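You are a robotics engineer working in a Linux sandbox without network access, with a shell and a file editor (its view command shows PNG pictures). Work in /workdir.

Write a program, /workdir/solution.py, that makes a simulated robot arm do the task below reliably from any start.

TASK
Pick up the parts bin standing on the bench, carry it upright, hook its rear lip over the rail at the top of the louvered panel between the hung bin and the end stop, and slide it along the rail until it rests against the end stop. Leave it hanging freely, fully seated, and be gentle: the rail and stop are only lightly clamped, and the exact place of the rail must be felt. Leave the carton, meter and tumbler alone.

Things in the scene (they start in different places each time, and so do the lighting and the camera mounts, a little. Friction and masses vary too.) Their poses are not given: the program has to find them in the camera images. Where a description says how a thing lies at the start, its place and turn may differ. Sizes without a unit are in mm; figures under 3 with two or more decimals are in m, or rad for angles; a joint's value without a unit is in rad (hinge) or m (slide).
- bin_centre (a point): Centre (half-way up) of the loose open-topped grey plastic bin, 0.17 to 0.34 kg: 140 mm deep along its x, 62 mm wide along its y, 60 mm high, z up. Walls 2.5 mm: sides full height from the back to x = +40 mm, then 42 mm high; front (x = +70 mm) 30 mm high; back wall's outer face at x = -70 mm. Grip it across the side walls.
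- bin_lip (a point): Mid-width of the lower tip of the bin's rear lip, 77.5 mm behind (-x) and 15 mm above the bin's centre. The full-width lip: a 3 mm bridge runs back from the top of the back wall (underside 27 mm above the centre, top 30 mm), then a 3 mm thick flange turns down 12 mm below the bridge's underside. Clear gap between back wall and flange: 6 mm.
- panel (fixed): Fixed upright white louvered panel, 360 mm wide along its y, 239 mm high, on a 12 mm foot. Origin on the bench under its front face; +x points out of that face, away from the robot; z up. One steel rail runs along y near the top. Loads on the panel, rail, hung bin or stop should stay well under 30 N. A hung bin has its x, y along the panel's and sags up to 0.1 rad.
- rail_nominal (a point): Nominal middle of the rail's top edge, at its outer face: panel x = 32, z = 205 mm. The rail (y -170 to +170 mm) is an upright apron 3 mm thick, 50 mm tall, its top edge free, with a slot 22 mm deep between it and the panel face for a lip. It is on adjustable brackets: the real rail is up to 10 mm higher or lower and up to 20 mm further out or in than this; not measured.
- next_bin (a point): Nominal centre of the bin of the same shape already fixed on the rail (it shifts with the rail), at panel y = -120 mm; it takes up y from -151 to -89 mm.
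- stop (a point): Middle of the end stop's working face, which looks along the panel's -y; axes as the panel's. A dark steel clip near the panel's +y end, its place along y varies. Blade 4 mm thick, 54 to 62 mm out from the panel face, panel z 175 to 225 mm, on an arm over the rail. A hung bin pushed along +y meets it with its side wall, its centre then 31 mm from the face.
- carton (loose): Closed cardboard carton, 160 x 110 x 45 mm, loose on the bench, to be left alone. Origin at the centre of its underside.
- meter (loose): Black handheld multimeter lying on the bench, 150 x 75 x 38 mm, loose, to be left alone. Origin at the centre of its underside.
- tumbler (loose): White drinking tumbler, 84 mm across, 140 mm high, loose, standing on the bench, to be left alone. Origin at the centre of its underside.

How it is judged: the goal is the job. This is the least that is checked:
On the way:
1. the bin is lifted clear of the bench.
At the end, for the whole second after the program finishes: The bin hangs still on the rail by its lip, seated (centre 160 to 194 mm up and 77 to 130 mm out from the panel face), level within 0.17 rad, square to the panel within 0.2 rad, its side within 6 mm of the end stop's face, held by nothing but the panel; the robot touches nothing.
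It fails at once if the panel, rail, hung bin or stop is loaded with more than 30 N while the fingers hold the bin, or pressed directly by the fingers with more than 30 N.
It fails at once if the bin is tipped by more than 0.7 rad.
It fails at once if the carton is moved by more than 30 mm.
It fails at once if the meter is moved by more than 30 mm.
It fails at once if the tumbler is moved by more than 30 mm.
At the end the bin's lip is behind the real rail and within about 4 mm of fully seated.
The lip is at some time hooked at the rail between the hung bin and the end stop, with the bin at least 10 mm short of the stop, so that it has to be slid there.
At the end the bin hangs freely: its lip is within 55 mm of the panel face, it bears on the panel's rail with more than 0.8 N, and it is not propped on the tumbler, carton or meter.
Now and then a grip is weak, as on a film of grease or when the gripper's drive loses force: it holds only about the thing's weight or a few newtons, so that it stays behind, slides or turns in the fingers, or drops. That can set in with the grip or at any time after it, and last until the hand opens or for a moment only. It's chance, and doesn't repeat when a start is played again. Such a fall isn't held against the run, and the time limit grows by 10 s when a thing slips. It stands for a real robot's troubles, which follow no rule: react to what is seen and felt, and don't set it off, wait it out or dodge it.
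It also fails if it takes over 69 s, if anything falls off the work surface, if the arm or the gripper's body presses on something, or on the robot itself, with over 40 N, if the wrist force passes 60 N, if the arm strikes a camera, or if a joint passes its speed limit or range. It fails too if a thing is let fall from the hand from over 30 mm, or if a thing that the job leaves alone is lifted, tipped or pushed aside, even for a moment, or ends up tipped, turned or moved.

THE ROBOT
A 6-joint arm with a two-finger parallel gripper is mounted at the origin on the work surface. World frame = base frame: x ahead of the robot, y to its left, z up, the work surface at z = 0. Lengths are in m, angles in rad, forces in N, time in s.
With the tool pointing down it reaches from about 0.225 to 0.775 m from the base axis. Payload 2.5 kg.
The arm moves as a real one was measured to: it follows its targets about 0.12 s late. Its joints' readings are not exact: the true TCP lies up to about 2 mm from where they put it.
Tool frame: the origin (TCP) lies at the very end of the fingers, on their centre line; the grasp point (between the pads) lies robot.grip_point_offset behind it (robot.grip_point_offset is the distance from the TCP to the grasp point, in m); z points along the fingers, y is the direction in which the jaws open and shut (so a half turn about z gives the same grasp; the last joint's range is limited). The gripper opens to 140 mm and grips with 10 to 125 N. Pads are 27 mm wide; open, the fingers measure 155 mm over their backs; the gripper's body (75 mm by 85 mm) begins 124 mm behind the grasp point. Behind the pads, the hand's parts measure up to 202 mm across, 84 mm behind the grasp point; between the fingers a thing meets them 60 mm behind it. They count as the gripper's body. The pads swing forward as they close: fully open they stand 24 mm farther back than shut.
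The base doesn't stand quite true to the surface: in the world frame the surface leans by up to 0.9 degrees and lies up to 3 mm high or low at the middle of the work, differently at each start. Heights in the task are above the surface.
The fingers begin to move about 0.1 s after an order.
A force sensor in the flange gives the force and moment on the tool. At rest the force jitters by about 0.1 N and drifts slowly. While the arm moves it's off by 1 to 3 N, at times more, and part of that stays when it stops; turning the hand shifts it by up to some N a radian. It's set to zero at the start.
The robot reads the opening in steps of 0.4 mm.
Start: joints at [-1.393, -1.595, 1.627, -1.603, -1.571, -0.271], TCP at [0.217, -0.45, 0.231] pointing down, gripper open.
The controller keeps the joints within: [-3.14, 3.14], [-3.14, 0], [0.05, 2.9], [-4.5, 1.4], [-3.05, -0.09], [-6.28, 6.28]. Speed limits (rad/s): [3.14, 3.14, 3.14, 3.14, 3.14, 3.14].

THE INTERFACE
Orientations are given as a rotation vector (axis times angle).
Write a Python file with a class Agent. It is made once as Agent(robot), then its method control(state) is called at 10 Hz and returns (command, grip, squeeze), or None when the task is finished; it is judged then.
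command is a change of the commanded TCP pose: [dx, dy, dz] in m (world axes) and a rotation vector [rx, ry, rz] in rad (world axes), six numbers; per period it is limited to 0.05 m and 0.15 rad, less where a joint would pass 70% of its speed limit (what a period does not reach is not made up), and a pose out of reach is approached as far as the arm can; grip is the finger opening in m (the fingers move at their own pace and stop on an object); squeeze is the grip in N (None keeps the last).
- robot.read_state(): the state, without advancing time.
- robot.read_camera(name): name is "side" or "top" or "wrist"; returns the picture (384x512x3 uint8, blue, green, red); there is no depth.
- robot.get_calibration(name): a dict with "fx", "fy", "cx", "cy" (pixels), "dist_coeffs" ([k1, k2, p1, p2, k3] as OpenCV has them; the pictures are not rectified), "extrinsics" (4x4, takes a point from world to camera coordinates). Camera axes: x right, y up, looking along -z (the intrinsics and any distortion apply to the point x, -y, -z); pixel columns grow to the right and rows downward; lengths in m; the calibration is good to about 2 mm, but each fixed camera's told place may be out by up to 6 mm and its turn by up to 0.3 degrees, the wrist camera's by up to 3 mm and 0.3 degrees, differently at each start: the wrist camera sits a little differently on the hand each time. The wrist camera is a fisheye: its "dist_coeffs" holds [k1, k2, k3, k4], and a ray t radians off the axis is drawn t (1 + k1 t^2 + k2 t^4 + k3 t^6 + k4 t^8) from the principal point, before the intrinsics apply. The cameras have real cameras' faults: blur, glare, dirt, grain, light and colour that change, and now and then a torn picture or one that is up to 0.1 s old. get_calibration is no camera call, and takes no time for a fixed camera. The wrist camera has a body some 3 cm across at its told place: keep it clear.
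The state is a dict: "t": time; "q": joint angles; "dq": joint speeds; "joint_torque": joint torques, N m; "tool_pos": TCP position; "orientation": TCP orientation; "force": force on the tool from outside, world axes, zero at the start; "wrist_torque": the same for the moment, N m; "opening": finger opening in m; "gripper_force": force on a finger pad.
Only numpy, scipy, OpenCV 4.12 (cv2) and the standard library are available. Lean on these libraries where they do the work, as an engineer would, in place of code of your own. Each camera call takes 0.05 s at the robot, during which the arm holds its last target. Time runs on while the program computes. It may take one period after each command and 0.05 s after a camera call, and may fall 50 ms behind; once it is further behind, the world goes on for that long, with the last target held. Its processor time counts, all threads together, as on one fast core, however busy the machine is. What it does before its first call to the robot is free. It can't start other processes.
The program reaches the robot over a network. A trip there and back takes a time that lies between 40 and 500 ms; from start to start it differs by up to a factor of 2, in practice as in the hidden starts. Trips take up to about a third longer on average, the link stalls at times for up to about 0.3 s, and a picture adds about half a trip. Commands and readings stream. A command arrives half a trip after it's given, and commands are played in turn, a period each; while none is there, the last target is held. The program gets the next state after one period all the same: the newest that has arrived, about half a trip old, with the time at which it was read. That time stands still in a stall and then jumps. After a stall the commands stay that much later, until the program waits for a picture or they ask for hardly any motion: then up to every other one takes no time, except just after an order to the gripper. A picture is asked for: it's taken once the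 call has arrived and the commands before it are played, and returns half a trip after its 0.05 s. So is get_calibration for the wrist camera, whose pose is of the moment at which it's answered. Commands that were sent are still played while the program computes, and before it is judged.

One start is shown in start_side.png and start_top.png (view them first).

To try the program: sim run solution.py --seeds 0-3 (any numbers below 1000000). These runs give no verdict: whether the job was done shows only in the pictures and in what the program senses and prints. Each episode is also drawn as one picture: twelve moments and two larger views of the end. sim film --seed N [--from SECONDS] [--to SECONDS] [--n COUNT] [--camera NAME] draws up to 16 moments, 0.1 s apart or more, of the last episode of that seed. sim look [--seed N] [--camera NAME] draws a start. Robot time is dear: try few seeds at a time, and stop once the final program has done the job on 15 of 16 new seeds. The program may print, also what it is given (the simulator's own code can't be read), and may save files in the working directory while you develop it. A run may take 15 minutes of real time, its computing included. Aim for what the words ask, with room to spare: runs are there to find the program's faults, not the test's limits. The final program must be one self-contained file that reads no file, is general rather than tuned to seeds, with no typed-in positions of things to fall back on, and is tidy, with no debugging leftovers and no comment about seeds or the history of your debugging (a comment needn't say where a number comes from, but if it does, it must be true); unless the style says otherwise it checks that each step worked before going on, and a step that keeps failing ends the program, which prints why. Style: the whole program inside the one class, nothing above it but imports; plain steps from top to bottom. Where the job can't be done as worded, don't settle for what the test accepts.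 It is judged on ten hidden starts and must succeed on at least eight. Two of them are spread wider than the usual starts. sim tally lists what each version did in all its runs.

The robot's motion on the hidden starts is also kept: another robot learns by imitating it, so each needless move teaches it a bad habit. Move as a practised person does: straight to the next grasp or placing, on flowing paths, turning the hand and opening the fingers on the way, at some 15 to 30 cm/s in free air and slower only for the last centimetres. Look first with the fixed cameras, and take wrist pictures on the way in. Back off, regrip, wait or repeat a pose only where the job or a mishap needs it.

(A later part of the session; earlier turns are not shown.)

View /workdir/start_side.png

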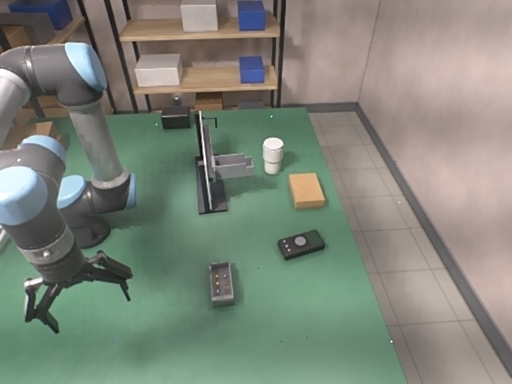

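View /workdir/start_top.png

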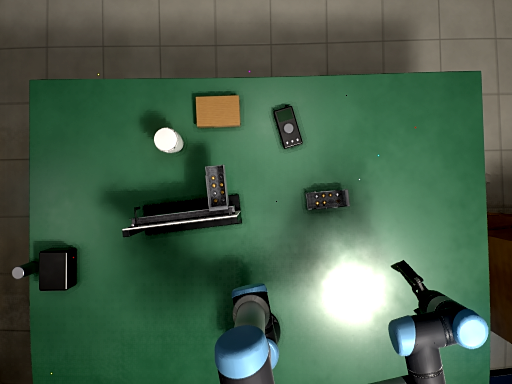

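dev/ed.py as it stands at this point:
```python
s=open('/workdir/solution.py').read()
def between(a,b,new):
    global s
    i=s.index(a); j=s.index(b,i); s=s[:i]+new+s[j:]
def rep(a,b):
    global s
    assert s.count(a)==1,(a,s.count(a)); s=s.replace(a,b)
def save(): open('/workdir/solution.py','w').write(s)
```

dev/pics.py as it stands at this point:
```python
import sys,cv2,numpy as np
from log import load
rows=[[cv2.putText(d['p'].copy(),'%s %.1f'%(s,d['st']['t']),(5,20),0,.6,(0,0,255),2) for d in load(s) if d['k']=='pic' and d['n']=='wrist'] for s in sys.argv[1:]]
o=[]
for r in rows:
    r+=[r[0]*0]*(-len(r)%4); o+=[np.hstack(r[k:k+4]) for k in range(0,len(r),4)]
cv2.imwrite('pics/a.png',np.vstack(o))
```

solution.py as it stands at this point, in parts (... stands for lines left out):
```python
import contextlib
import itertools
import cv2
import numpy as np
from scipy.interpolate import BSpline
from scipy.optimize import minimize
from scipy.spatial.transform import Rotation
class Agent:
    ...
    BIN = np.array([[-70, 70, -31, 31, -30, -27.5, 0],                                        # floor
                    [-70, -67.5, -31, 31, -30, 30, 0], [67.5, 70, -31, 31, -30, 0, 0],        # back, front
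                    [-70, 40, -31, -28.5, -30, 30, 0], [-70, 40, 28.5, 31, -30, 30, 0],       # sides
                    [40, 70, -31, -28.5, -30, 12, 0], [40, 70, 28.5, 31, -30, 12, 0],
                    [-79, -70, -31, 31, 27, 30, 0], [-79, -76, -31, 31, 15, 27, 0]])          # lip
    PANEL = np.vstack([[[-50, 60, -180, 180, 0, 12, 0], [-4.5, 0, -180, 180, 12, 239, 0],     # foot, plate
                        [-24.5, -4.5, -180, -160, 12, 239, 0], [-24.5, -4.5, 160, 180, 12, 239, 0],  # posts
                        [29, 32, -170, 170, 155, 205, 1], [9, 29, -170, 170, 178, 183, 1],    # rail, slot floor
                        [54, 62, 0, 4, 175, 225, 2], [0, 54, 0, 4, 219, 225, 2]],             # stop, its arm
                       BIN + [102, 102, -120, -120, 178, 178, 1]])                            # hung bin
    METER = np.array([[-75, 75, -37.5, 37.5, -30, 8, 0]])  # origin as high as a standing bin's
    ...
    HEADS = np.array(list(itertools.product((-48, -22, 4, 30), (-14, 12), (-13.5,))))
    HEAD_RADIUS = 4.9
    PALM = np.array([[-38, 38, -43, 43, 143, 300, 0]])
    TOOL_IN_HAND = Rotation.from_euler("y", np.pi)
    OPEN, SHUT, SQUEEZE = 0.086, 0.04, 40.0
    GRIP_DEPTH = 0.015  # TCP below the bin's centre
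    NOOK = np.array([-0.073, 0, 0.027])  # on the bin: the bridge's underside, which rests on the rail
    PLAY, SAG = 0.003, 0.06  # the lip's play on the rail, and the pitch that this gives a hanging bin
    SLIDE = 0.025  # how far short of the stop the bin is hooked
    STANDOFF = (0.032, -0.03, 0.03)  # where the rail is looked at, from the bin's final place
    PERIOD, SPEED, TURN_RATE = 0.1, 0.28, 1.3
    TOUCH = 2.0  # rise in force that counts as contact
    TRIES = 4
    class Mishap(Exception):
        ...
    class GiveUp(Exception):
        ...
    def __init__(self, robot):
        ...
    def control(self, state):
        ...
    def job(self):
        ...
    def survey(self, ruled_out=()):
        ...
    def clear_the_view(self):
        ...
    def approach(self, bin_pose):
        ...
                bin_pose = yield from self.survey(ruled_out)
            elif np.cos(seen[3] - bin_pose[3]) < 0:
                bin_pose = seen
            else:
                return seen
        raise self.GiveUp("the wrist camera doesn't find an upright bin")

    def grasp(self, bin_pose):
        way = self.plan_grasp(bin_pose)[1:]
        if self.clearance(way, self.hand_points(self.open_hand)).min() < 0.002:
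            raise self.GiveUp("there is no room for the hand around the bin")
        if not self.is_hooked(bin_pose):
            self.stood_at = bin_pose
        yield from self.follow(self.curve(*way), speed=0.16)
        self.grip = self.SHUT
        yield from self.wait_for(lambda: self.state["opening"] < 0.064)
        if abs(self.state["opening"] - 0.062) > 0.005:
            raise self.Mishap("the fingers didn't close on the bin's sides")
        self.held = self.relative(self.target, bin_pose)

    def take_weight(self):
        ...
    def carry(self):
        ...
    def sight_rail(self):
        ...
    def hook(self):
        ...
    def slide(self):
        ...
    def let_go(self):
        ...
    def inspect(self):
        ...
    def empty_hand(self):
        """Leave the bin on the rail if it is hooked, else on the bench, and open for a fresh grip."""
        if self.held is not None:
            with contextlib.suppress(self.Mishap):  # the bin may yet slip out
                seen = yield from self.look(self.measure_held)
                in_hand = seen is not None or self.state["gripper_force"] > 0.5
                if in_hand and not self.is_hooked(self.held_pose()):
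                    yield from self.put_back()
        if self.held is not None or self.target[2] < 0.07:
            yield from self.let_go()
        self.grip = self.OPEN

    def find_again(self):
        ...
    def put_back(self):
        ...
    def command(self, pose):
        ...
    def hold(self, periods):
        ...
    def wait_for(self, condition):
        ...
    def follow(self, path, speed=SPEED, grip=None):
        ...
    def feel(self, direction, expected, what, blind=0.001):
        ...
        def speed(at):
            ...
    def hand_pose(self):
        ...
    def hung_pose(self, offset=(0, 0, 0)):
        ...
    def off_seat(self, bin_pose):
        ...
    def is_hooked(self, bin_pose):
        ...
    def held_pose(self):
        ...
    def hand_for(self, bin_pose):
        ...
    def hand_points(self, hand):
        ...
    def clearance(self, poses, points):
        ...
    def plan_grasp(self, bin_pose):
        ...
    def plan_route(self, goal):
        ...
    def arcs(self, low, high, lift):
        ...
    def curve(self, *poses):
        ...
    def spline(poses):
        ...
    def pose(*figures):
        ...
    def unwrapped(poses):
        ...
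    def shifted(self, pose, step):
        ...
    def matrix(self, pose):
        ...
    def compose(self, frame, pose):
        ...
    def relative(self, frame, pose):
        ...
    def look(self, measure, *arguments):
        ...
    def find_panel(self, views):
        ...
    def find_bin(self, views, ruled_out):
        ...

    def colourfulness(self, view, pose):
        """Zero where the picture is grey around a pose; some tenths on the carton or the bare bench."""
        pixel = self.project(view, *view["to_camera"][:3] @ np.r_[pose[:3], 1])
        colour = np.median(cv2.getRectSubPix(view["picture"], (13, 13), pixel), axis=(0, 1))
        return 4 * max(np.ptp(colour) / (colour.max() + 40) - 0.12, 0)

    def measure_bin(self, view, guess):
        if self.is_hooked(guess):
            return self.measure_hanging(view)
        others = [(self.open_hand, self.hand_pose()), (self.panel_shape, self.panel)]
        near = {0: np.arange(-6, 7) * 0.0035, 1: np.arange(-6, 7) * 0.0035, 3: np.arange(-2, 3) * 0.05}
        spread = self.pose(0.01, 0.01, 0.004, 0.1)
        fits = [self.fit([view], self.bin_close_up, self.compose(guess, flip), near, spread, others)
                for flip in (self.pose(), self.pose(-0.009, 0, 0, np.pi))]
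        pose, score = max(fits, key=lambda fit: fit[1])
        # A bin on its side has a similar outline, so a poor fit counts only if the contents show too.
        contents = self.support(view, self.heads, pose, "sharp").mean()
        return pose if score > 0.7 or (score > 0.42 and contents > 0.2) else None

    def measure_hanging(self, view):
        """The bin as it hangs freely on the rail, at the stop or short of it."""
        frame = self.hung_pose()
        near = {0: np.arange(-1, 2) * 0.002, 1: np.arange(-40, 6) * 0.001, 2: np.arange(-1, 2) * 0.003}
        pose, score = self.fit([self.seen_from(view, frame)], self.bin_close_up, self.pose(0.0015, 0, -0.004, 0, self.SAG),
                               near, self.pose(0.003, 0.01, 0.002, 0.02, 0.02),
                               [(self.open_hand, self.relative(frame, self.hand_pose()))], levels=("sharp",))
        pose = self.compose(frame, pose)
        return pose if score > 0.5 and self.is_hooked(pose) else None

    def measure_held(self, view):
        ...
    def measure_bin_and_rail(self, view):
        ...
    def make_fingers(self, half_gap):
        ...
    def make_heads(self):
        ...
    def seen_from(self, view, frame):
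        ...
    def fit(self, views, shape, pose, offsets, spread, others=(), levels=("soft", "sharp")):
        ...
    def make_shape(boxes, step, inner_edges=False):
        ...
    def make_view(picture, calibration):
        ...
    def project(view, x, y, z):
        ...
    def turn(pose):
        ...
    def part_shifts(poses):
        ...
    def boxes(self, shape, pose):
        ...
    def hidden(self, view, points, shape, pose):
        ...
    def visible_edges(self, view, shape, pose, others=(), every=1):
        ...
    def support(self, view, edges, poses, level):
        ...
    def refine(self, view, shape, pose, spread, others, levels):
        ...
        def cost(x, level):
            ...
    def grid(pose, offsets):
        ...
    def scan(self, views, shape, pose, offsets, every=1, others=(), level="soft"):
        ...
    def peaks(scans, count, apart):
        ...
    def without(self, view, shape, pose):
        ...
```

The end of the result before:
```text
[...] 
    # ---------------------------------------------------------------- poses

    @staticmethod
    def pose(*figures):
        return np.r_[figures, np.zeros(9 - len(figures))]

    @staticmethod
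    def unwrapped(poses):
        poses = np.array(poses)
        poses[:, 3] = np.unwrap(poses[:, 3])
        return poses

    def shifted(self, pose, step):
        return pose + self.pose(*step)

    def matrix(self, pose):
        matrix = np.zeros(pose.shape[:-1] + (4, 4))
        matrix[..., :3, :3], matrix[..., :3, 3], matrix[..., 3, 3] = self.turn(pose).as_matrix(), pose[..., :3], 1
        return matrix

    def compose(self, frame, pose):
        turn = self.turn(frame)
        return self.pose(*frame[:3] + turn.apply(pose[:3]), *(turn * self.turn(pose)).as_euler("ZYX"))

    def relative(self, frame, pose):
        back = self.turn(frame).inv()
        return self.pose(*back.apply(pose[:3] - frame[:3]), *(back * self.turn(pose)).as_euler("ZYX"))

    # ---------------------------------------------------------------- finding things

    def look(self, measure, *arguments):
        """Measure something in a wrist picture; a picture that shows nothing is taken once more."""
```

```bash
cd /workdir/dev; python3 - <<'E'
from ed import *
between("        pose, score = self.fit([self.seen_from(view, frame)]","        pose = self.compose(frame, pose)",'''        sagging, spread = self.pose(self.PLAY / 2, 0, -0.004, 0, self.SAG), self.pose(0.003, 0.01, 0.002, 0.02, 0.02)
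        view, others = self.seen_from(view, frame), [(self.open_hand, self.relative(frame, self.hand_pose()))]
        pose, score = self.fit([view], self.bin_close_up, sagging, near, spread, others, levels=("sharp",))
''')
rep('''        if self.held is not None or self.target[2] < 0.07:
''','''        down_at_bench = self.target[2] < 0.07
        if self.held is not None or down_at_bench:
''')
rep('''    def grasp(self, bin_pose):
''','''    def grasp(self, bin_pose):
        """Go down around the bin and close on its side walls."""
''')
rep('''    def measure_bin(self, view, guess):
''','''    def measure_bin(self, view, guess):
        """The loose bin near a guess, whichever way round it stands."""
''')
save()
E
cd ..; sim run solution.py --seeds 100-107 | sed 's/(forces.*limit)//'
```

```text
seed 100: ran (19.97 s, 1.18 s of it while the program computed)
  peaks : {'wrist_N': 6.52, 'joint_speed': 0.3}
  printed:
    Done: the bin hangs on the rail, 0.0 mm from the stop, sagging 0.054 rad.
seed 101: ran (21.7 s, 1.21 s of it while the program computed)
  peaks : {'wrist_N': 7.33, 'joint_speed': 0.5}
  printed:
    Stopped: the bin is on the rail at the stop, but sags too little to be hanging freely; it probably rests on the tumbler, which may not be moved.
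seed 102: ran (20.56 s, 0.82 s of it while the program computed)
  peaks : {'wrist_N': 7.95, 'joint_speed': 0.52}
  printed:
    Done: the bin hangs on the rail, 0.9 mm from the stop, sagging 0.056 rad.
seed 103: ran (21.87 s, 1.14 s of it while the program computed)
  peaks : {'wrist_N': 9.11, 'joint_speed': 0.52}
  printed:
    Done: the bin hangs on the rail, 0.0 mm from the stop, sagging 0.064 rad.
seed 104: ran (18.88 s, 0.74 s of it while the program computed)
  peaks : {'wrist_N': 6.93, 'joint_speed': 0.53}
  printed:
    Done: the bin hangs on the rail, 0.3 mm from the stop, sagging 0.060 rad.
seed 105: ran (21.0 s, 1.01 s of it while the program computed)
  peaks : {'wrist_N': 7.75, 'joint_speed': 0.47}
  printed:
    Done: the bin hangs on the rail, 0.0 mm from the stop, sagging 0.064 rad.
seed 106: ran (21.03 s, 0.87 s of it while the program computed)
  peaks : {'wrist_N': 10.55, 'joint_speed': 0.52}
  printed:
    Done: the bin hangs on the rail, 0.8 mm from the stop, sagging 0.050 rad.
seed 107: ran (21.53 s, 1.21 s of it while the program computed)
  peaks : {'wrist_N': 7.26, 'joint_speed': 0.34}
  printed:
    Done: the bin hangs on the rail, 0.1 mm from the stop, sagging 0.058 rad.
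seed 100 drawn, picture: /workdir/pics/film_61_100.png
seed 101 drawn, picture: /workdir/pics/film_61_101.png
seed 102 drawn, picture: /workdir/pics/film_61_102.png
seed 103 drawn, picture: /workdir/pics/film_61_103.png
seed 104 drawn, picture: /workdir/pics/film_61_104.png
seed 105 drawn, picture: /workdir/pics/film_61_105.png
seed 106 drawn, picture: /workdir/pics/film_61_106.png
seed 107 drawn, picture: /workdir/pics/film_61_107.png
8 run
```

View /workdir/pics/film_61_101.png

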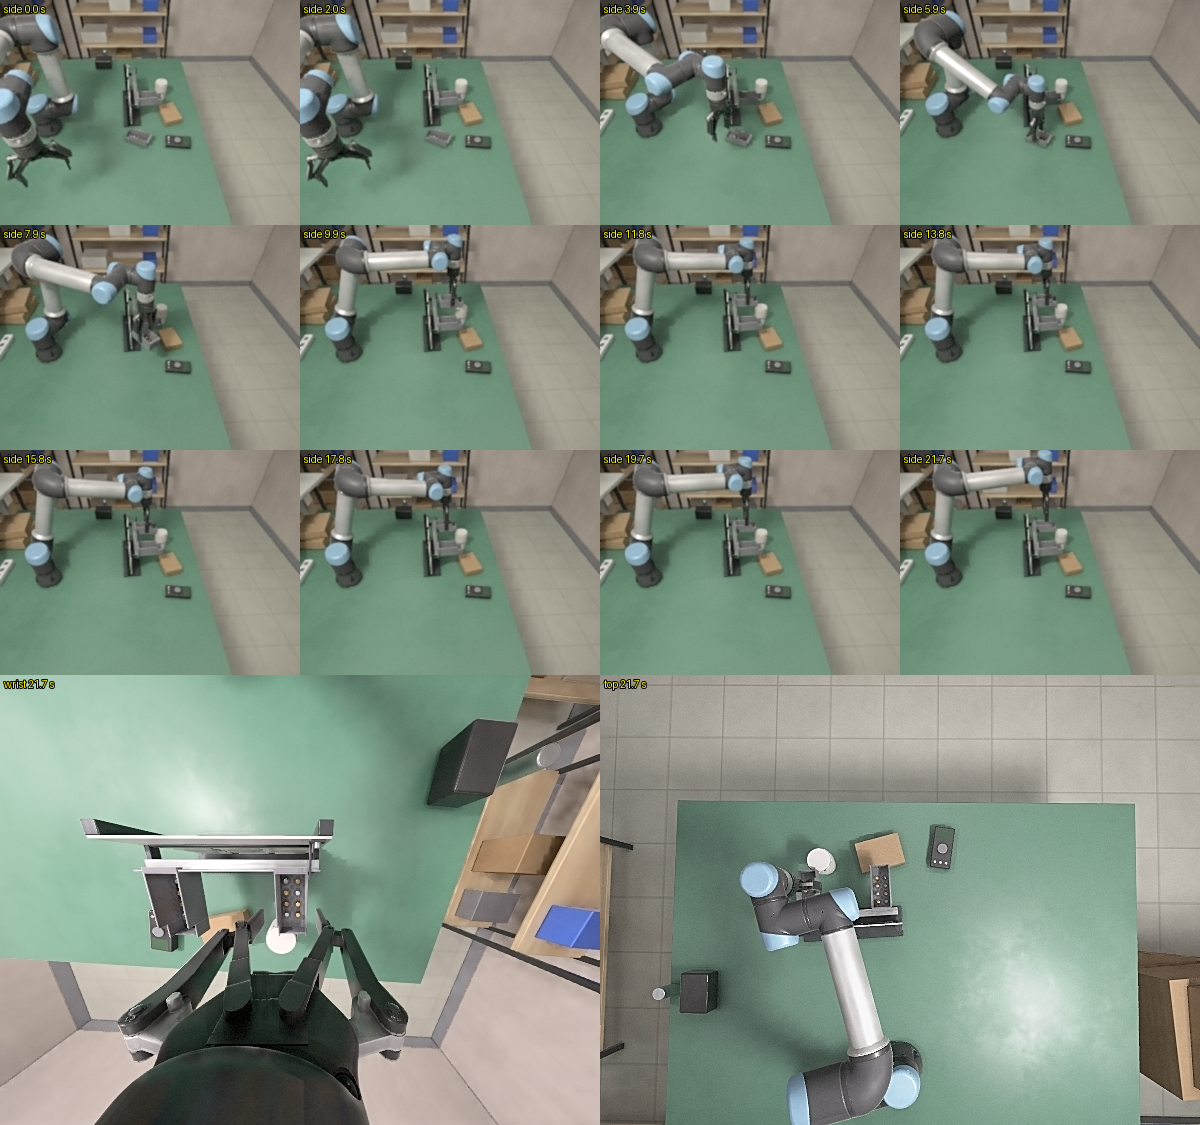

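```bash
cd /workdir; sim run solution.py --seeds 108-115 | sed 's/(forces.*limit)//' | grep -v -e drawn -e printed; sim tally | tail -4; python3 - <<'E'
import cv2,glob,numpy as np
T=[cv2.putText(cv2.resize(cv2.imread(glob.glob('pics/film_*_%d.png'%s)[0])[780:1000,70:400],None,fx=1.5,fy=1.5,interpolation=cv2.INTER_CUBIC),str(s),(5,25),0,.8,(0,0,255),2) for s in range(100,116)]
cv2.imwrite('pics/a.png',np.vstack([np.hstack(T[k:k+4]) for k in range(0,16,4)]))
E
```

View /workdir/pics/a.png

```text
seed 108: ran (21.1 s, 1.33 s of it while the program computed)
  peaks : {'wrist_N': 7.81, 'joint_speed': 0.48}
    Done: the bin hangs on the rail, 0.0 mm from the stop, sagging 0.053 rad.
seed 109: ran (20.95 s, 0.75 s of it while the program computed)
  peaks : {'wrist_N': 10.45, 'joint_speed': 0.54}
    Done: the bin hangs on the rail, 0.0 mm from the stop, sagging 0.054 rad.
seed 110: ran (19.67 s, 0.8 s of it while the program computed)
  peaks : {'wrist_N': 6.37, 'joint_speed': 0.32}
    Done: the bin hangs on the rail, 0.1 mm from the stop, sagging 0.051 rad.
seed 111: ran (20.67 s, 0.78 s of it while the program computed)
  peaks : {'wrist_N': 8.6, 'joint_speed': 0.31}
    Done: the bin hangs on the rail, 0.4 mm from the stop, sagging 0.060 rad.
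seed 112: ran (22.68 s, 1.27 s of it while the program computed)
  peaks : {'wrist_N': 9.16, 'joint_speed': 0.51}
    Done: the bin hangs on the rail, 0.0 mm from the stop, sagging 0.053 rad.
seed 113: ran (21.87 s, 1.5 s of it while the program computed)
  peaks : {'wrist_N': 11.79, 'joint_speed': 0.49}
    Done: the bin hangs on the rail, 0.0 mm from the stop, sagging 0.054 rad.
seed 114: ran (20.79 s, 1.43 s of it while the program computed)
  peaks : {'wrist_N': 9.03, 'joint_speed': 0.41}
    Done: the bin hangs on the rail, 0.0 mm from the stop, sagging 0.066 rad.
seed 115: ran (21.41 s, 0.84 s of it while the program computed)
  peaks : {'wrist_N': 6.91, 'joint_speed': 0.31}
    Done: the bin hangs on the rail, 0.3 mm from the stop, sagging 0.064 rad.
8 run
version 6, dev/logged.py: 1 runs, on seeds 6; peak wrist force 11 N, highest fall 1 mm, largest shift of a thing to be left alone 0 mm
version 7, dev/logged.py: 1 runs, on seeds 7; peak wrist force 4 N, highest fall 97 mm, largest shift of a thing to be left alone 0 mm
version 8, dev/logged.py: 1 runs, on seeds 8; peak wrist force 11 N, highest fall 2 mm, largest shift of a thing to be left alone 0 mm
version 9, solution.py as it stands: 16 runs, on seeds 100-115; peak wrist force 12 N, highest fall 2 mm, largest shift of a thing to be left alone 0 mm
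```

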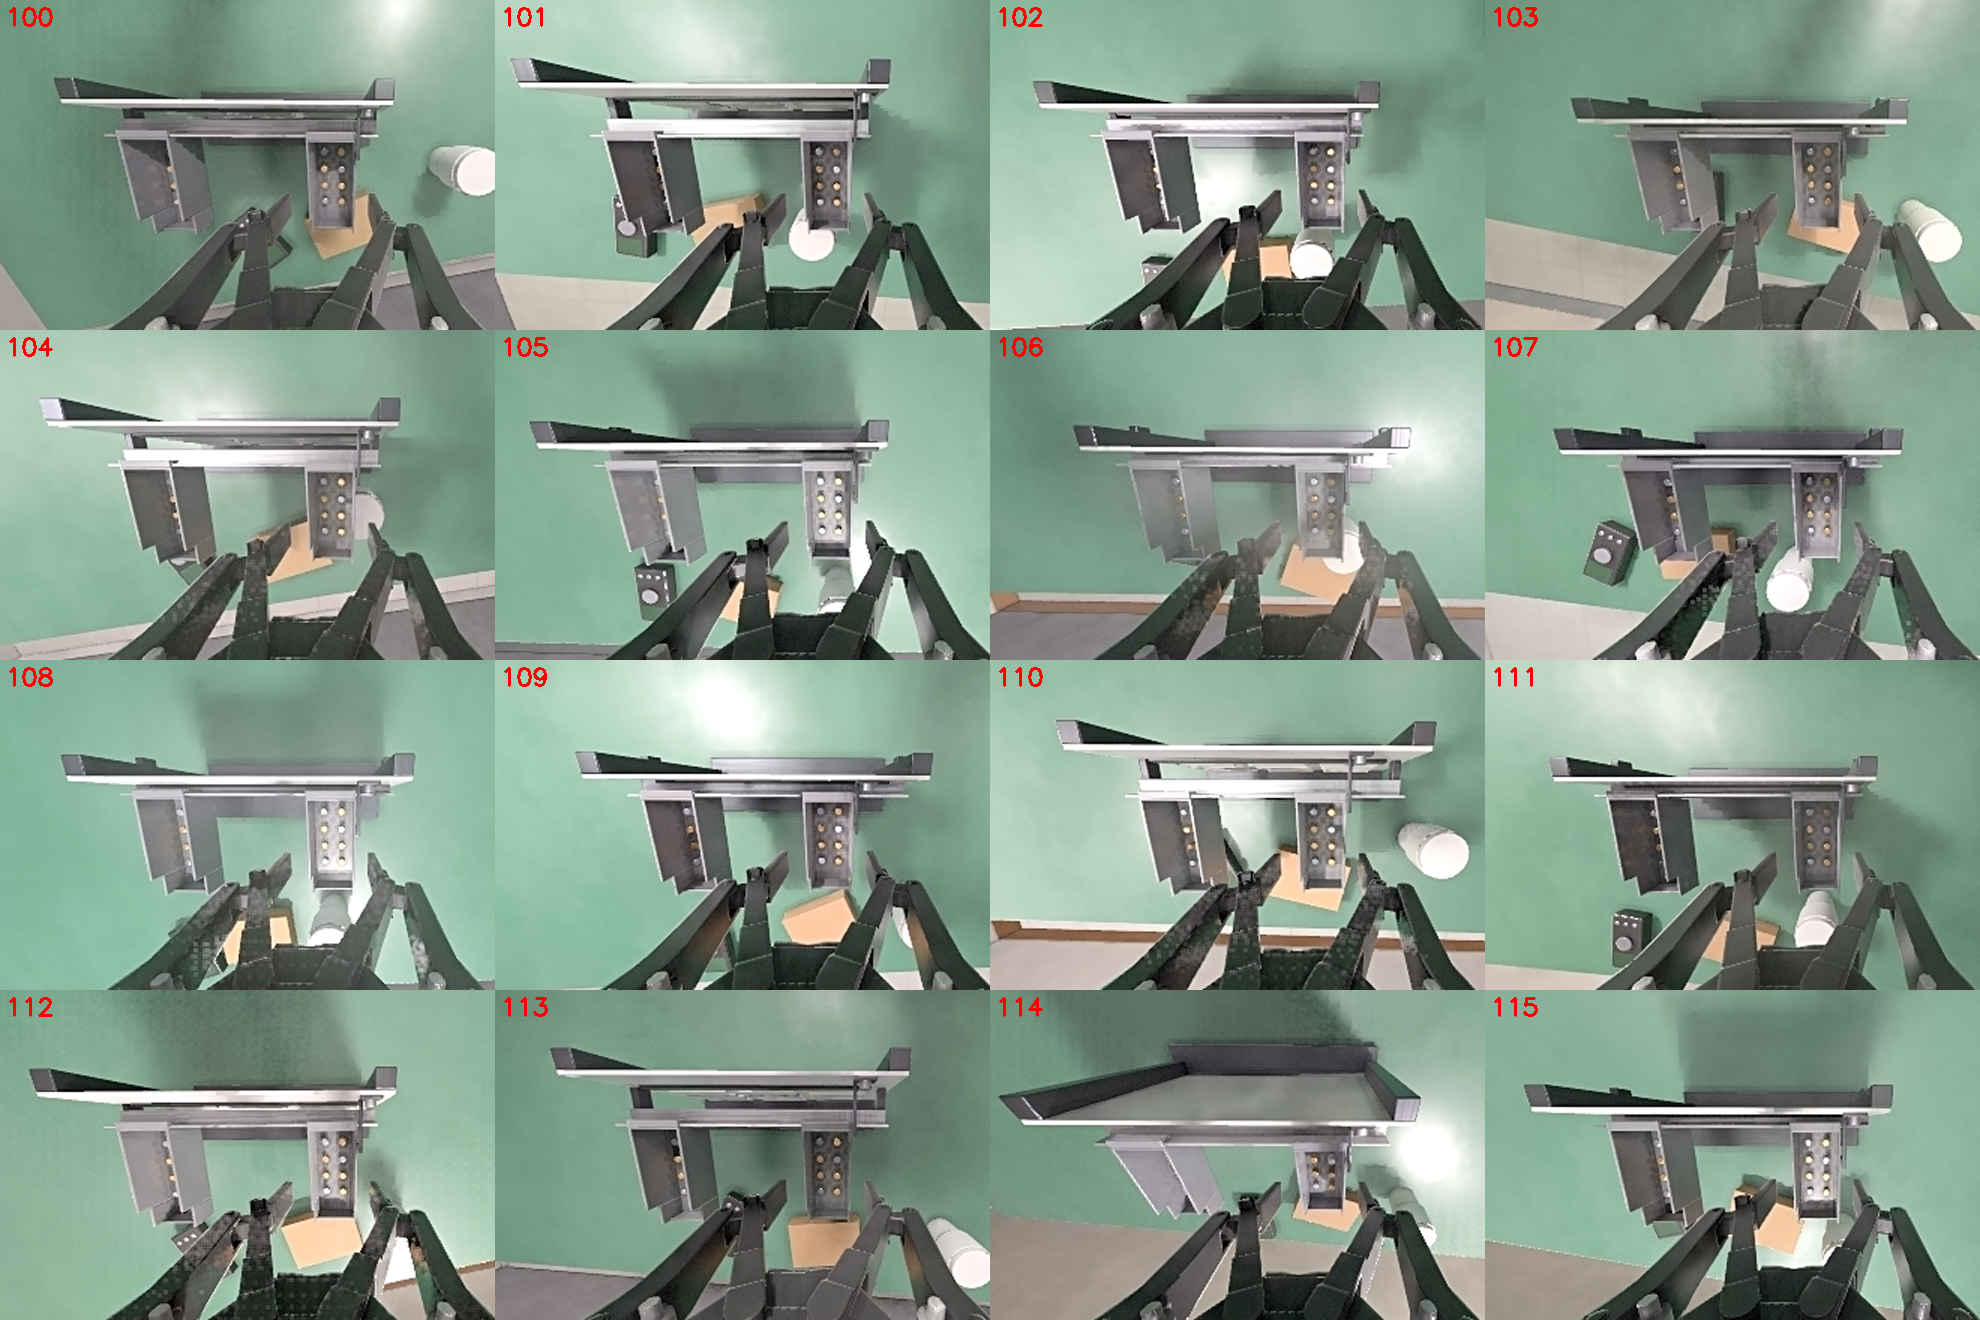

